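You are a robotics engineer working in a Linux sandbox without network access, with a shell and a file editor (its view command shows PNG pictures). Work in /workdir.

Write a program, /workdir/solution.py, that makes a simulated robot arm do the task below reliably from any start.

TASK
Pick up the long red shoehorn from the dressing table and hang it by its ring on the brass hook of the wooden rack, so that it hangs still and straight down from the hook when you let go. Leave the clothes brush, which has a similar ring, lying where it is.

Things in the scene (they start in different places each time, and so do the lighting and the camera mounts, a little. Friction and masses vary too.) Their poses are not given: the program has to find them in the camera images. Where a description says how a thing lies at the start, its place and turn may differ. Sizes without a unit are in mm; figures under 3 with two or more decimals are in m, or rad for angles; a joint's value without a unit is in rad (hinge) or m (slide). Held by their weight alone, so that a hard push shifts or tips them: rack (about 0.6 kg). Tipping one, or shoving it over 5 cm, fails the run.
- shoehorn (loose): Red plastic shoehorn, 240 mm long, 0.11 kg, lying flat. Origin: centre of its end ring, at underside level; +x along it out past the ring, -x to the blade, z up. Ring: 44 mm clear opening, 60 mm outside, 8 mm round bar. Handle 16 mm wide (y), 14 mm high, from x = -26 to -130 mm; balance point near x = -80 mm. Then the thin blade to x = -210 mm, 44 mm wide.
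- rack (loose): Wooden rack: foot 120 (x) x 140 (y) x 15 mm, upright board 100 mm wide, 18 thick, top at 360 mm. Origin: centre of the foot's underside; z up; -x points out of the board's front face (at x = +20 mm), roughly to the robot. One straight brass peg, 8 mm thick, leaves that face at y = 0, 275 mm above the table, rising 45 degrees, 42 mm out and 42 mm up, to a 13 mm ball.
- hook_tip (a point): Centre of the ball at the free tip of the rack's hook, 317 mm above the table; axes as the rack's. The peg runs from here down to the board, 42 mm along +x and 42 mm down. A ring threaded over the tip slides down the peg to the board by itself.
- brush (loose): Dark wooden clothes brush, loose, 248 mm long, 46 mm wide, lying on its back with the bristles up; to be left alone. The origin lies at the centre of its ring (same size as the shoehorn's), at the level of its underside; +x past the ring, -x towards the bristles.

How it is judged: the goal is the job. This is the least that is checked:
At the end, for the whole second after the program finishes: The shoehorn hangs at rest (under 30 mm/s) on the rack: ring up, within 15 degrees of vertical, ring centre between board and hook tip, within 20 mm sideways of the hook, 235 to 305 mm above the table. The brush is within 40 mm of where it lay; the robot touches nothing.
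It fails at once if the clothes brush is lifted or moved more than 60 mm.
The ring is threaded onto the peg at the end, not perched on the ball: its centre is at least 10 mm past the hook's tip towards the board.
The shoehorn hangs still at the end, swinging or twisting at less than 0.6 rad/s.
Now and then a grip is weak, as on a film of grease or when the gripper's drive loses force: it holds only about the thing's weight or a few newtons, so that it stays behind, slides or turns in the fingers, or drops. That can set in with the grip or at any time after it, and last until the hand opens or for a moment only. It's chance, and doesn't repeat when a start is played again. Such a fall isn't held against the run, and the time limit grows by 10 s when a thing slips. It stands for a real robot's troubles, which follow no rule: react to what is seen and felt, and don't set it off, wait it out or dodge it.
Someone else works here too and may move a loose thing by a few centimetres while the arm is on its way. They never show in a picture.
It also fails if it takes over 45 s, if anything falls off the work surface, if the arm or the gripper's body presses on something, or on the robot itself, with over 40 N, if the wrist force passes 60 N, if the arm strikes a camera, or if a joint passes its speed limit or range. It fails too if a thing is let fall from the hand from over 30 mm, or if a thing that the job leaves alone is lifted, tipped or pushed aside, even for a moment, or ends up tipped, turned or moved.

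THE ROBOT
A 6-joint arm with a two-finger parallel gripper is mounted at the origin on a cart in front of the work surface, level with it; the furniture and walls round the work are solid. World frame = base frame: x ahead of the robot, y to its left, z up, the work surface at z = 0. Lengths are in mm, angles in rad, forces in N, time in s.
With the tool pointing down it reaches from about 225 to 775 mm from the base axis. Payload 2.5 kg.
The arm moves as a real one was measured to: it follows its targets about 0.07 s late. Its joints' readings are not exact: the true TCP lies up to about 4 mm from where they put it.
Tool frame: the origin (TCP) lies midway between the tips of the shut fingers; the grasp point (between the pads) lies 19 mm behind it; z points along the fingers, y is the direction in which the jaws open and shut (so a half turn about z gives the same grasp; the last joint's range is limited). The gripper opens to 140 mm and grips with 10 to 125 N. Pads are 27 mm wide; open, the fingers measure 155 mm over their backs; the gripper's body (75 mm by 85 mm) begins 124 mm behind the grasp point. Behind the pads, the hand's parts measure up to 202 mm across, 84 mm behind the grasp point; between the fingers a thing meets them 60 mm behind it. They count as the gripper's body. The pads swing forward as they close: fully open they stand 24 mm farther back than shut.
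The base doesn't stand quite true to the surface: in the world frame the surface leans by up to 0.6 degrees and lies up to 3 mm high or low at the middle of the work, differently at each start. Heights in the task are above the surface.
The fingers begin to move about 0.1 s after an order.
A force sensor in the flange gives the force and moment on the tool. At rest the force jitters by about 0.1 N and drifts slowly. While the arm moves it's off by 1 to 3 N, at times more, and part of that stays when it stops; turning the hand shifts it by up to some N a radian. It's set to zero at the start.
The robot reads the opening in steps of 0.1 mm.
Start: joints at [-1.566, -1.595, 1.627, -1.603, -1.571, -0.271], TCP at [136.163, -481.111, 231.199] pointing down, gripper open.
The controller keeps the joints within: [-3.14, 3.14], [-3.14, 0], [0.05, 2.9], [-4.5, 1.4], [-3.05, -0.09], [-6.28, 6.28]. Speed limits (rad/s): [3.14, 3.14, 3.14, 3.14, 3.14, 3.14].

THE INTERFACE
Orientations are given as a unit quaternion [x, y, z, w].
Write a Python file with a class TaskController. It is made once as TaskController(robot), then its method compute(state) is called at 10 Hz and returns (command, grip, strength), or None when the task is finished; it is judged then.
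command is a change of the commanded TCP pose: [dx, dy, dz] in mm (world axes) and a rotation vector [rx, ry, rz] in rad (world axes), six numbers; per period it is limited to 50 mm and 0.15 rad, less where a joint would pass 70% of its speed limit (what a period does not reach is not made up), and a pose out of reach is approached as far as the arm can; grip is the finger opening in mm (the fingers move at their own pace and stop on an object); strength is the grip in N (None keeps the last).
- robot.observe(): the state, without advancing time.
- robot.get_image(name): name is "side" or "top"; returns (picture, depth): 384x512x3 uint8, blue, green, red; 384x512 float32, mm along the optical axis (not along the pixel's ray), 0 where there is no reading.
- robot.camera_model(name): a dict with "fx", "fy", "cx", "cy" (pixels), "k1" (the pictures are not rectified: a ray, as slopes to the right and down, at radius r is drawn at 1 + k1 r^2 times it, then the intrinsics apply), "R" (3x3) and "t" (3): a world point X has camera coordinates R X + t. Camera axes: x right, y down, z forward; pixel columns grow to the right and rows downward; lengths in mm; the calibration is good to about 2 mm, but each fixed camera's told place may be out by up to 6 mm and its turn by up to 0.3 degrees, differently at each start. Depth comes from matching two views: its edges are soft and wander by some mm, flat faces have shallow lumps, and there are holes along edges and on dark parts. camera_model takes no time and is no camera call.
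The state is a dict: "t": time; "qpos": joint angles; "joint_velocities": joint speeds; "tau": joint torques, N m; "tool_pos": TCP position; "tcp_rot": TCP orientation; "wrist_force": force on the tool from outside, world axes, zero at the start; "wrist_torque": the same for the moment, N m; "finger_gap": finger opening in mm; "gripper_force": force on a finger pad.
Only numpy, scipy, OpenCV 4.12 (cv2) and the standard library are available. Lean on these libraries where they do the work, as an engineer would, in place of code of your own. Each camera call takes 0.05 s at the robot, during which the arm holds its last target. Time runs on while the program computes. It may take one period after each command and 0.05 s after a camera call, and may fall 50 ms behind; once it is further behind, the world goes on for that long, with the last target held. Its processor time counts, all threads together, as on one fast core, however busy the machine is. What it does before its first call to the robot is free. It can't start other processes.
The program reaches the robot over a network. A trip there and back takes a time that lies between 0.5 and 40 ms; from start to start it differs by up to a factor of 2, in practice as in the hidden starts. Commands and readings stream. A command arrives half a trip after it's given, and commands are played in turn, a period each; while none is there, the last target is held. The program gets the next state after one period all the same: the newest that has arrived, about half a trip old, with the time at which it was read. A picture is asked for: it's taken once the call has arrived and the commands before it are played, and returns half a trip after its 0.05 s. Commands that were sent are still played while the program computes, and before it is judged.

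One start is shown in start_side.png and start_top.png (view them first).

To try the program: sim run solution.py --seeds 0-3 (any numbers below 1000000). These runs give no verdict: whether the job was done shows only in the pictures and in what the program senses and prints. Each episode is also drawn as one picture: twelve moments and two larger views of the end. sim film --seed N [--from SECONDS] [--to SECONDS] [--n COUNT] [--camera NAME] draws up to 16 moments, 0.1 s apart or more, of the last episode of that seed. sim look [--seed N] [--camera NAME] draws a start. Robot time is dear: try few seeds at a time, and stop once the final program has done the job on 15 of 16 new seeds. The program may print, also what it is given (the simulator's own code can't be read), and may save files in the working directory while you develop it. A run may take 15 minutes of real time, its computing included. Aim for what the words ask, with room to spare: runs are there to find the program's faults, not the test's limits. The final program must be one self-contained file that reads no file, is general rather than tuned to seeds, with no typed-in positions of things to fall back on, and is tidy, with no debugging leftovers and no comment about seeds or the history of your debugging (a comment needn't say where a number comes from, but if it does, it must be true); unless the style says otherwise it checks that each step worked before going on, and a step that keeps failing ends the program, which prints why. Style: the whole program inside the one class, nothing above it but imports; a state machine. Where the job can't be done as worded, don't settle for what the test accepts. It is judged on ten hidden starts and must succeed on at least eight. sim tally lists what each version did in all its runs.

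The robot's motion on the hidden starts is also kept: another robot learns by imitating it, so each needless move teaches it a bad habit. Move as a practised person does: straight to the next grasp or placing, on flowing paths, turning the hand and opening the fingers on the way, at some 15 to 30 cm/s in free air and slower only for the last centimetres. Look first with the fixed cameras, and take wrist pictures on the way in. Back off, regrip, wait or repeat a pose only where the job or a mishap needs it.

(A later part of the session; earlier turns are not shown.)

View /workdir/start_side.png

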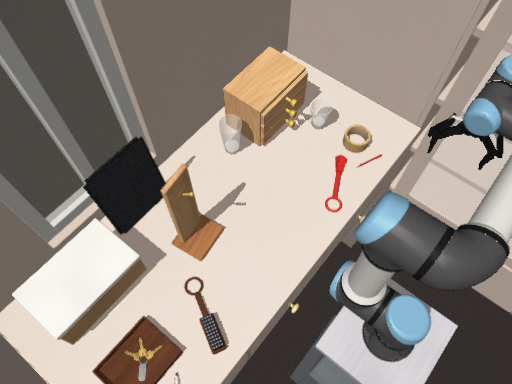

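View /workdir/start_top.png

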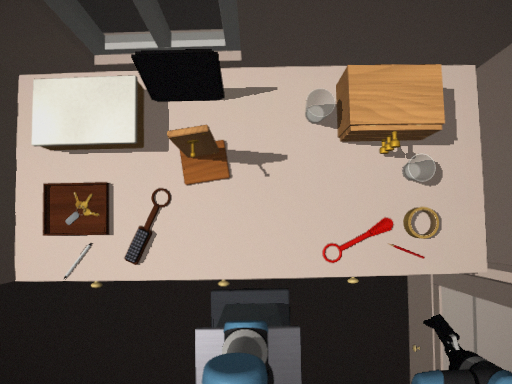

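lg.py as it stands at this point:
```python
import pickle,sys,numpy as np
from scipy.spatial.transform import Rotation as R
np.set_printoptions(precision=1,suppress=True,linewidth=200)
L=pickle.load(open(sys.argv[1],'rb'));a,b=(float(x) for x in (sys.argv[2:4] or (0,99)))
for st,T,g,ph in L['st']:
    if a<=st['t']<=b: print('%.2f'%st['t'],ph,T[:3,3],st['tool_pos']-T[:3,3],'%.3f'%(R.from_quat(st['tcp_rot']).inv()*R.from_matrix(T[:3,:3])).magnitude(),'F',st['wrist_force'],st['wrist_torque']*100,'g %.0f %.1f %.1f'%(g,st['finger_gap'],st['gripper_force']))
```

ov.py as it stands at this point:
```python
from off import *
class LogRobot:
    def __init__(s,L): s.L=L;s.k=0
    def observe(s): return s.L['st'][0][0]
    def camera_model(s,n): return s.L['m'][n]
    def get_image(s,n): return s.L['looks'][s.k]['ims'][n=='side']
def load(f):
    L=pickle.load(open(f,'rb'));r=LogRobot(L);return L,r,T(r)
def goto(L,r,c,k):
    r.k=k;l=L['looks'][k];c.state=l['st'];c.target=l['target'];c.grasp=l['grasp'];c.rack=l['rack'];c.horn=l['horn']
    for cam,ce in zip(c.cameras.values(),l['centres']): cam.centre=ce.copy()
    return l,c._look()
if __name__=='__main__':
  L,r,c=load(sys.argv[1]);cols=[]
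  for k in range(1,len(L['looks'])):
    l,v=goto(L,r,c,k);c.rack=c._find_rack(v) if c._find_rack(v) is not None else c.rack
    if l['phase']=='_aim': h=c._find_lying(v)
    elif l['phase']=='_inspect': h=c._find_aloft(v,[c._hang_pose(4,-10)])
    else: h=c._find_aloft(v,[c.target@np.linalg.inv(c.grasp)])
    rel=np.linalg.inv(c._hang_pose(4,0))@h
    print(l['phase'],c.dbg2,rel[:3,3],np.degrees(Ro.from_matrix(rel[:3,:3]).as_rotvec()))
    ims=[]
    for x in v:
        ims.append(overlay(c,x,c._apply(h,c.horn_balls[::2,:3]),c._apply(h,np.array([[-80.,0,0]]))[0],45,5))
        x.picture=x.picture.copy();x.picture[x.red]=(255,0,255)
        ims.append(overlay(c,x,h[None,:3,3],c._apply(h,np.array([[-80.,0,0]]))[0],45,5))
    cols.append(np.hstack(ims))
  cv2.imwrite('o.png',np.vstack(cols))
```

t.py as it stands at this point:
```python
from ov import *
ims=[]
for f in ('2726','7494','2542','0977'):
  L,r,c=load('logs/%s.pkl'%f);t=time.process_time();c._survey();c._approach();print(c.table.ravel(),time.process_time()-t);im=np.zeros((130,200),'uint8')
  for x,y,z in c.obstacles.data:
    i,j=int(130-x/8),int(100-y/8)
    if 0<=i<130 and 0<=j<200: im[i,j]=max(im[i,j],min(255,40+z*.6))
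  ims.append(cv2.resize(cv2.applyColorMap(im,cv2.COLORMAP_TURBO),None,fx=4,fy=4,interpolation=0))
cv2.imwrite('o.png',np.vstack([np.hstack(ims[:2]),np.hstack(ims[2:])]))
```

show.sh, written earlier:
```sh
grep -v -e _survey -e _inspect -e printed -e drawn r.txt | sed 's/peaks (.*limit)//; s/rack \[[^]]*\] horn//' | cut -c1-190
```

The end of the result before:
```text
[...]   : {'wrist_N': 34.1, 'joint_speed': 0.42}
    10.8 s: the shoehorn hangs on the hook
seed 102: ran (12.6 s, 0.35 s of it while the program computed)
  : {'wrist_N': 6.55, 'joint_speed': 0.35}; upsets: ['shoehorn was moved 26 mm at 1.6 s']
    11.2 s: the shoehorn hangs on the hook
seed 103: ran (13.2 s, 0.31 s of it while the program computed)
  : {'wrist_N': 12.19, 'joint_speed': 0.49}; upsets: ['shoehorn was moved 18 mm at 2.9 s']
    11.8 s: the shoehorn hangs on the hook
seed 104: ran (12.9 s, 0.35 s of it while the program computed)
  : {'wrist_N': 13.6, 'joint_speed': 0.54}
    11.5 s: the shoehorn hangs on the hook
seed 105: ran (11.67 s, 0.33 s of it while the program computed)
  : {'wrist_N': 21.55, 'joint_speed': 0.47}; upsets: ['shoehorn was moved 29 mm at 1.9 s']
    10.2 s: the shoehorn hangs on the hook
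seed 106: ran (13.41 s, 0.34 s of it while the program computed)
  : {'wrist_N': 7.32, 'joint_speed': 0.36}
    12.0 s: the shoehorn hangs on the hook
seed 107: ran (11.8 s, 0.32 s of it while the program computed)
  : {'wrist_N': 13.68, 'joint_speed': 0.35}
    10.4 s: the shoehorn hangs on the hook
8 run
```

```bash
cd /workdir; for f in 0200 4528; do python3 lg.py logs/$f.pkl | grep -B3 -A4 -m1 _close; done
```

```text
5.67 _touch [470.2 220.5   2.5] [-0.  -0.   2.4] 0.000 F [-6.4  4.4  1.1] [-83.5  66.  -11.8] g 50 50.0 0.0
5.78 _touch [470.2 220.5   1.2] [ 0.  -0.   2.4] 0.000 F [-6.2  4.4  1.1] [-82.5  64.6 -11.9] g 50 50.0 0.0
5.88 _touch [470.2 220.5   5.6] [ 0.2  0.1 -3. ] 0.001 F [-16.8  -1.6  19. ] [  7.1 205.8  83.2] g 0 50.0 9.1
5.97 _close [470.2 220.5   5.6] [ 0.2  0.1 -2.6] 0.001 F [-11.5   2.2   7.3] [-56.4 148.6  35.2] g 0 50.0 3.5
6.08 _close [470.2 220.5   5.6] [ 0.1 -0.  -0.2] 0.000 F [-6.6  4.6  1.1] [-78.6  61.8 -13.1] g 0 31.9 0.0
6.17 _close [470.3 220.5   7.8] [ 0.3  0.1 -1.8] 0.001 F [-8.1  3.5  4.9] [-44.1  61.3  -0. ] g 0 12.1 59.7
6.28 _thread [470.4 220.4  14.6] [-0.2  0.1 -8.4] 0.005 F [-6.6  4.3 -1. ] [-98.8  77.4 -10.9] g 0 12.1 59.2
6.38 _thread [471.  220.1  28.2] [ -1.    0.3 -19. ] 0.016 F [-6.5  4.4 -1.4] [-98.9  77.1 -11.4] g 0 12.1 59.2
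5.44 _touch [559.6 159.4   2.2] [0.  0.  2.4] 0.000 F [ 1.4 -0.1  0.6] [-23.4 102.   -3.7] g 50 50.0 0.0
5.54 _touch [559.6 159.4   0.9] [0.  0.  2.4] 0.000 F [2.  0.1 0.5] [-22.1 101.9  -3.3] g 50 50.0 0.0
5.64 _touch [559.6 159.4   5.5] [ 0.3  0.  -3. ] 0.001 F [-10.   -1.3  16.1] [-31.1 184.8   1.3] g 0 50.0 8.0
5.74 _close [559.6 159.4   5.5] [ 0.2  0.  -2.6] 0.001 F [-2.2 -0.1  4.7] [-26.7 142.1  -0.2] g 0 50.0 2.5
5.84 _close [559.6 159.4   5.5] [ 0.1  0.  -0.2] 0.000 F [1.8 0.2 0.5] [-22.5  96.3  -3.6] g 0 31.9 0.0
5.94 _close [559.5 159.4   7.8] [ 0.4  0.1 -1.8] 0.002 F [0.5 0.2 3.6] [-14.3  73.9  -1.9] g 0 12.0 59.9
6.04 _thread [559.2 159.2  14.7] [ 0.3  0.2 -8.6] 0.006 F [ 1.7  0.2 -1.6] [-29.5 130.4  -3.5] g 0 12.0 59.4
6.14 _thread [558.3 158.6  28.4] [  0.9   0.7 -19.5] 0.018 F [ 1.6  0.4 -2.4] [-30.6 131.4  -4.3] g 0 12.0 59.4
```

```bash
cd /workdir; sim run solution.py --seeds 108-115 > r.txt; bash show.sh; python3 - <<'E'
import cv2,numpy as np,glob,os
T=[]
for s in range(100,116):
    f=max(glob.glob('pics/film_*_%d.png'%s),key=os.path.getmtime);im=cv2.imread(f)[675:,600:]
    c=cv2.resize(im[110:330,160:380],None,fx=2,fy=2,interpolation=cv2.INTER_CUBIC);cv2.putText(c,str(s),(5,25),0,.8,(255,0,0),2);T.append(c)
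cv2.imwrite('o.png',np.vstack([np.hstack(T[i:i+4]) for i in range(0,16,4)]))
E
sim tally | tail -8
```

View /workdir/o.png

```text
seed 108: ran (11.77 s, 0.28 s of it while the program computed)
  : {'wrist_N': 10.16, 'joint_speed': 0.48}; upsets: ['shoehorn was moved 27 mm at 2.0 s']
    10.3 s: the shoehorn hangs on the hook
seed 109: ran (12.82 s, 0.28 s of it while the program computed)
  : {'wrist_N': 18.59, 'joint_speed': 0.37}
    11.4 s: the shoehorn hangs on the hook
seed 110: ran (13.7 s, 0.33 s of it while the program computed)
  : {'wrist_N': 5.4, 'joint_speed': 0.4}
    12.3 s: the shoehorn hangs on the hook
seed 111: ran (13.09 s, 0.38 s of it while the program computed)
  : {'wrist_N': 12.59, 'joint_speed': 0.38}
    11.7 s: the shoehorn hangs on the hook
seed 112: ran (13.41 s, 0.26 s of it while the program computed)
  : {'wrist_N': 8.29, 'joint_speed': 0.55}
    12.0 s: the shoehorn hangs on the hook
seed 113: ran (12.02 s, 0.35 s of it while the program computed)
  : {'wrist_N': 6.53, 'joint_speed': 0.28}
    10.6 s: the shoehorn hangs on the hook
seed 114: ran (14.27 s, 0.36 s of it while the program computed)
  : {'wrist_N': 14.9, 'joint_speed': 0.44}
    12.8 s: the shoehorn hangs on the hook
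seed 115: ran (11.74 s, 0.25 s of it while the program computed)
  : {'wrist_N': 15.87, 'joint_speed': 0.49}
    10.3 s: the shoehorn hangs on the hook
8 run
version 2, dev.py: 2 runs, on seeds 0-1; peak wrist force 29 N, highest fall 0 mm, largest shift of a thing to be left alone 0 mm
version 3, dev.py: 6 runs, on seeds 2-7; peak wrist force 22 N, highest fall 2 mm, largest shift of a thing to be left alone 0 mm
version 4, dev.py: 10 runs, on seeds 8-17; peak wrist force 32 N, highest fall 3 mm, largest shift of a thing to be left alone 0 mm
version 5, drop.py: 3 runs, on seeds 8,10,12; peak wrist force 17 N, highest fall 193 mm, largest shift of a thing to be left alone 0 mm
version 6, drop.py: 3 runs, on seeds 13,15-16; peak wrist force 11 N, highest fall 188 mm, largest shift of a thing to be left alone 0 mm
version 7, drop.py: 2 runs, on seeds 8,10; peak wrist force 17 N, highest fall 165 mm, largest shift of a thing to be left alone 0 mm
version 8, drop.py: 2 runs, on seeds 15-16; peak wrist force 17 N, highest fall 160 mm, largest shift of a thing to be left alone 7 mm
version 9, solution.py as it stands: 16 runs, on seeds 100-115; peak wrist force 34 N, highest fall 3 mm, largest shift of a thing to be left alone 0 mm
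```

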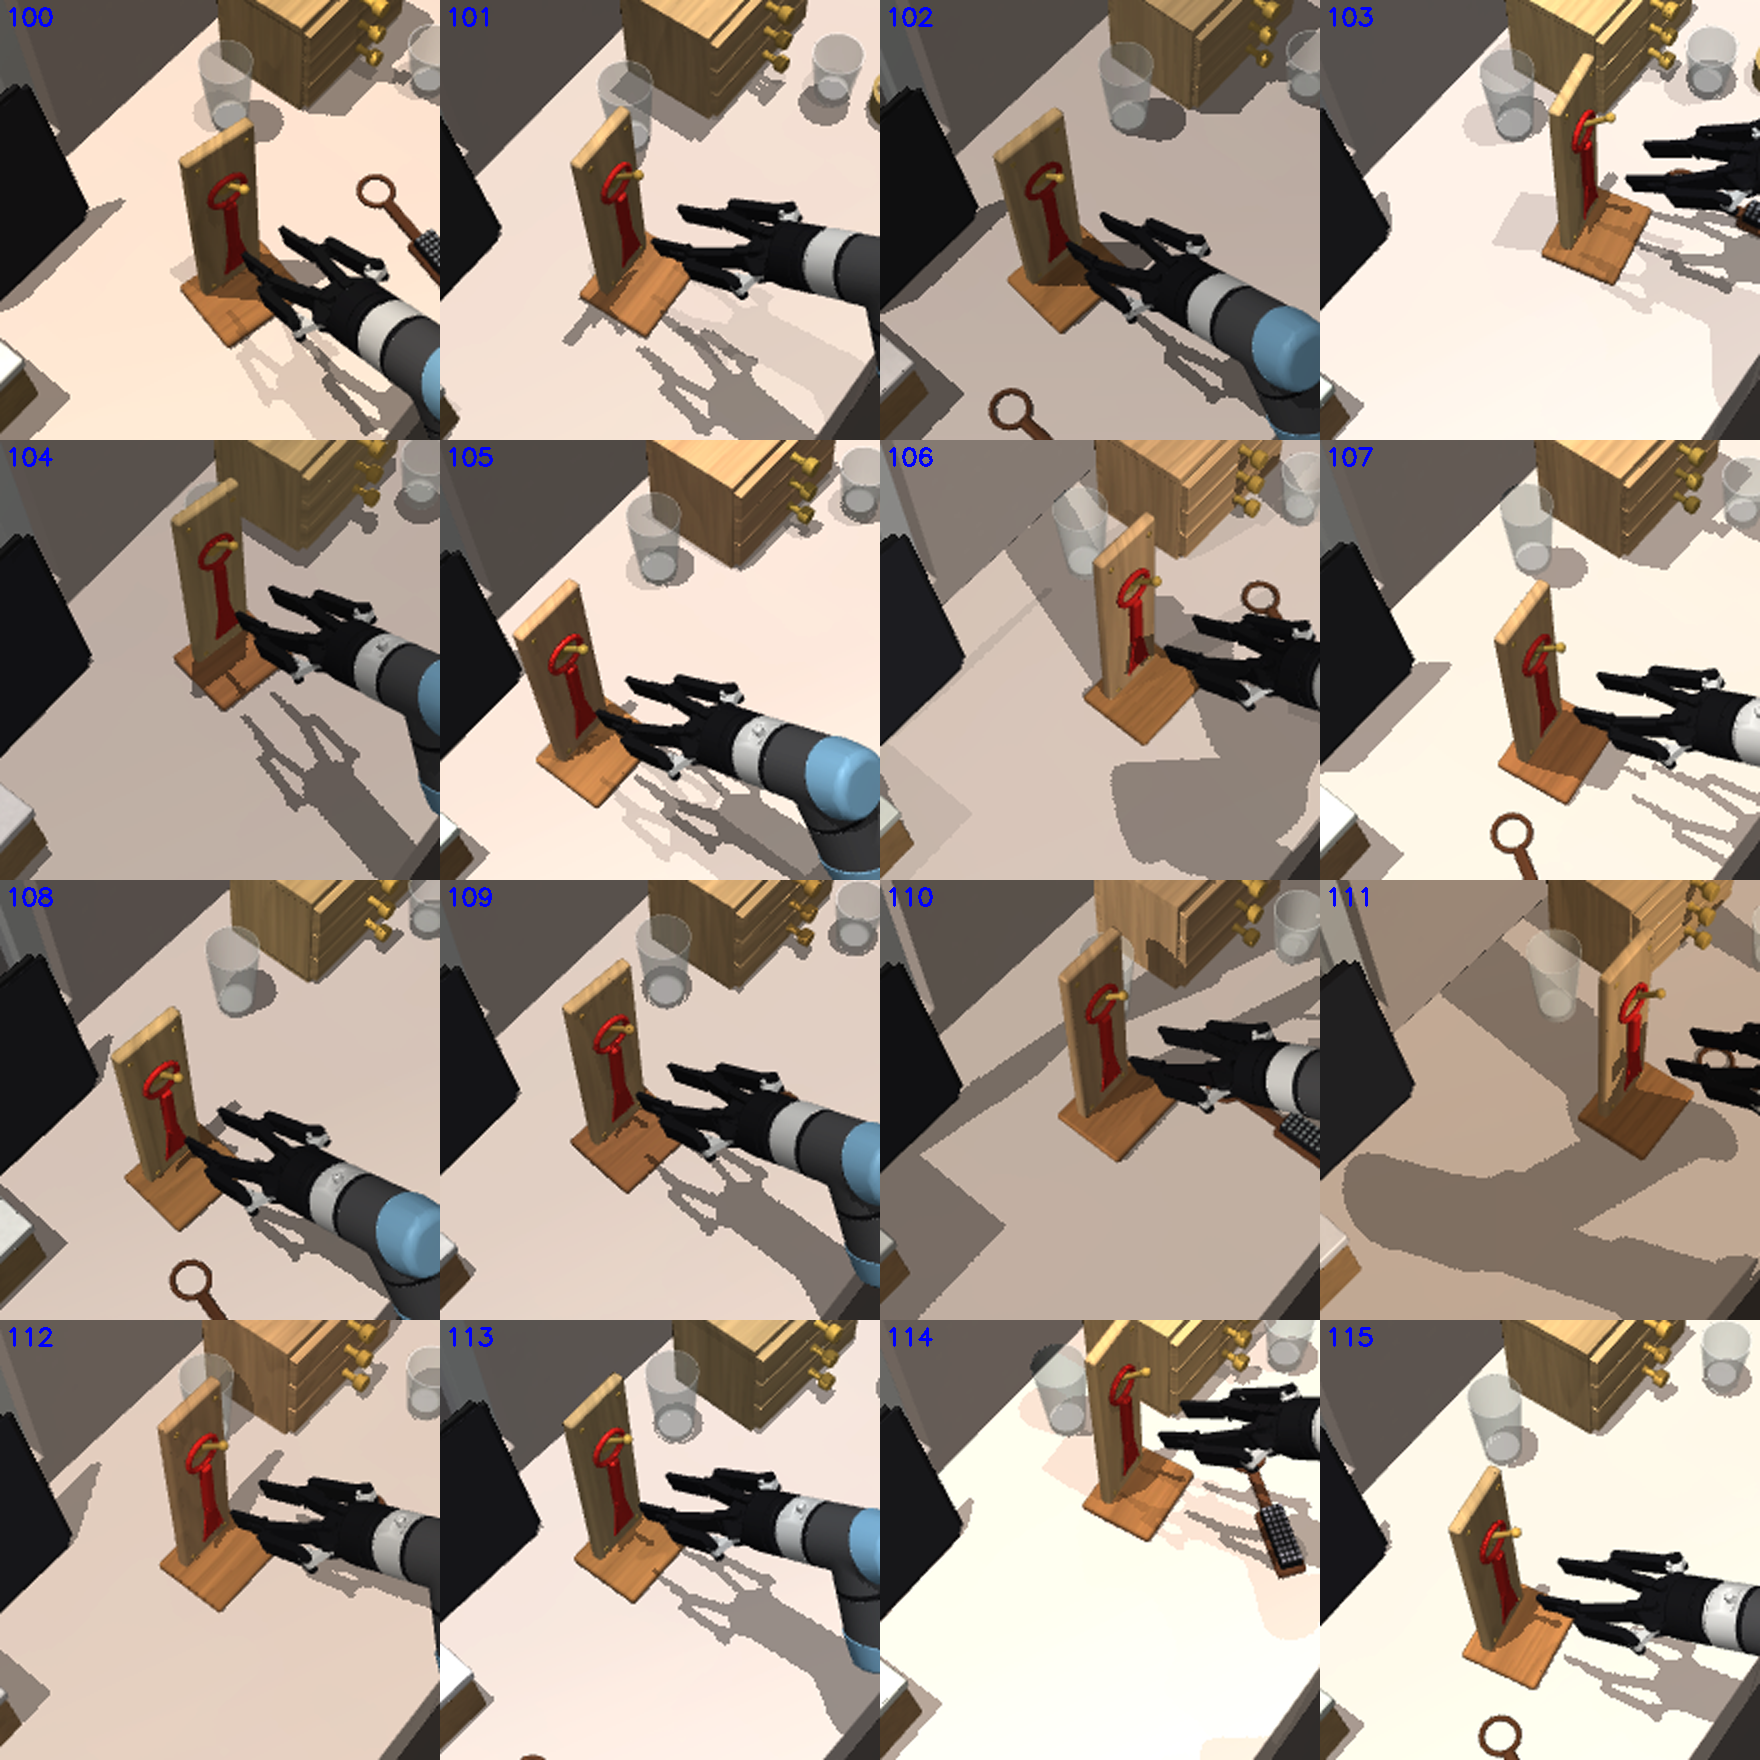

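```bash
cd /workdir; cat > t.py <<'E'
from ov import *
L,r,c=load('logs/4910.pkl');c._survey();c._approach();g0=c.grasp
def run(name,**st):
    c.queue=[];c.state=dict(c.state,**st);p=getattr(c,name)();print(name,'->',p and p.__name__,len(c.queue))
l,v=goto(L,r,c,1);c.target=c.horn@g0;c.deadline=0
run('_close',gripper_force=10.,finger_gap=15.);c.deadline=0;run('_close',gripper_force=0.,finger_gap=0.);run('_let_go')
goto(L,r,c,1);run('_search');run('_descend');run('_stand_clear')
c.target=c.horn@g0;c.fetching=True;run('_close',gripper_force=60.,finger_gap=12.);run('_lay_down')
goto(L,r,c,2);c.holding=True;run('_lay_down');run('_release');goto(L,r,c,3);run('_let_go');goto(L,r,c,4);run('_search');run('_stand_clear')
L=pickle.load(open('logs/1213.pkl','rb'));a=L['looks']
cv2.imwrite('o2.png',np.hstack([a[0]['ims'][0][0],a[3]['ims'][0][0],a[-1]['ims'][0][0]]))
E
python3 t.py; sim film --seed 15 --from 8.4 --to 16 --n 12 --camera top
```

View /workdir/o2.png

```text
3.9 s: the grip feels weak; trying again
_close -> _close 6
3.9 s: the fingers miss the handle; trying again
_close -> _let_go 0
_let_go -> _search 9
_search -> _descend 0
_descend -> _touch 6
_stand_clear -> _search 37
3.9 s: the shoehorn cannot be hung from where it lies; trying again
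_close -> _lay_down 0
_lay_down -> _let_go 10
_lay_down -> _let_go 23
8.3 s: the ring missed the peg; trying again
_release -> _thread 12
_let_go -> _search 10
_search -> _inspect 0
_stand_clear -> _search 29
picture: /workdir/pics/part_2_15.png
```

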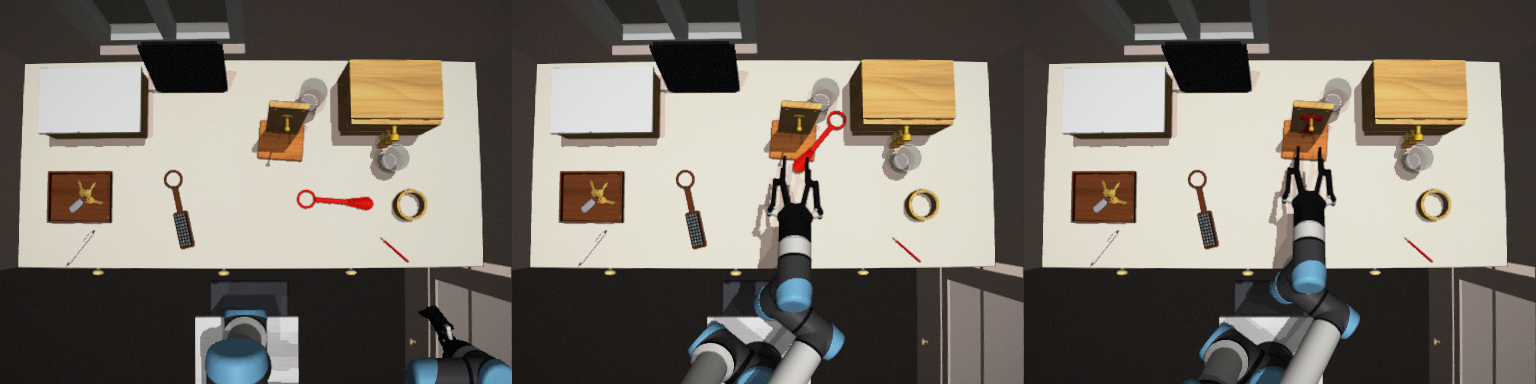

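View /workdir/pics/part_2_15.png

```bash
cd /workdir; grep -n -i -e dbg -e seed -e todo -e 'open(' solution.py; sim tally | tail -1
```

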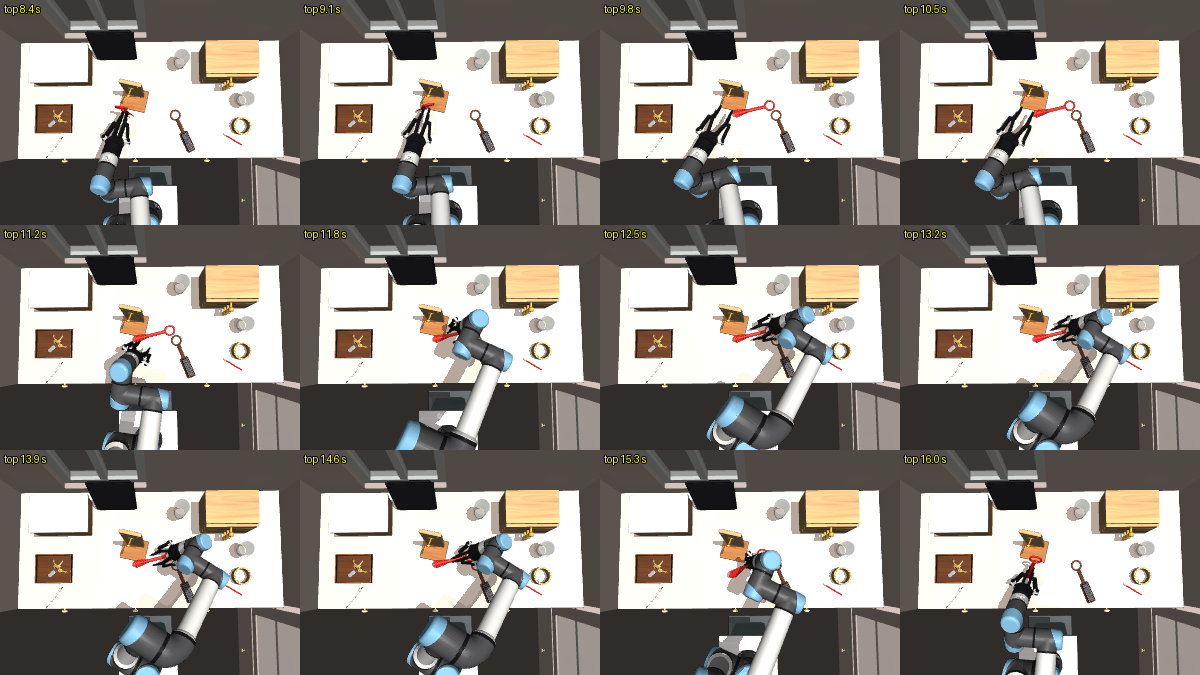

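```text
474:        seeds = points[::len(points) // 100]
475:        middle = seeds[cKDTree(points).query_ball_point(seeds, 55, return_length=True).argmax()]
version 9, solution.py as it stands: 16 runs, on seeds 100-115; peak wrist force 34 N, highest fall 3 mm, largest shift of a thing to be left alone 0 mm
```

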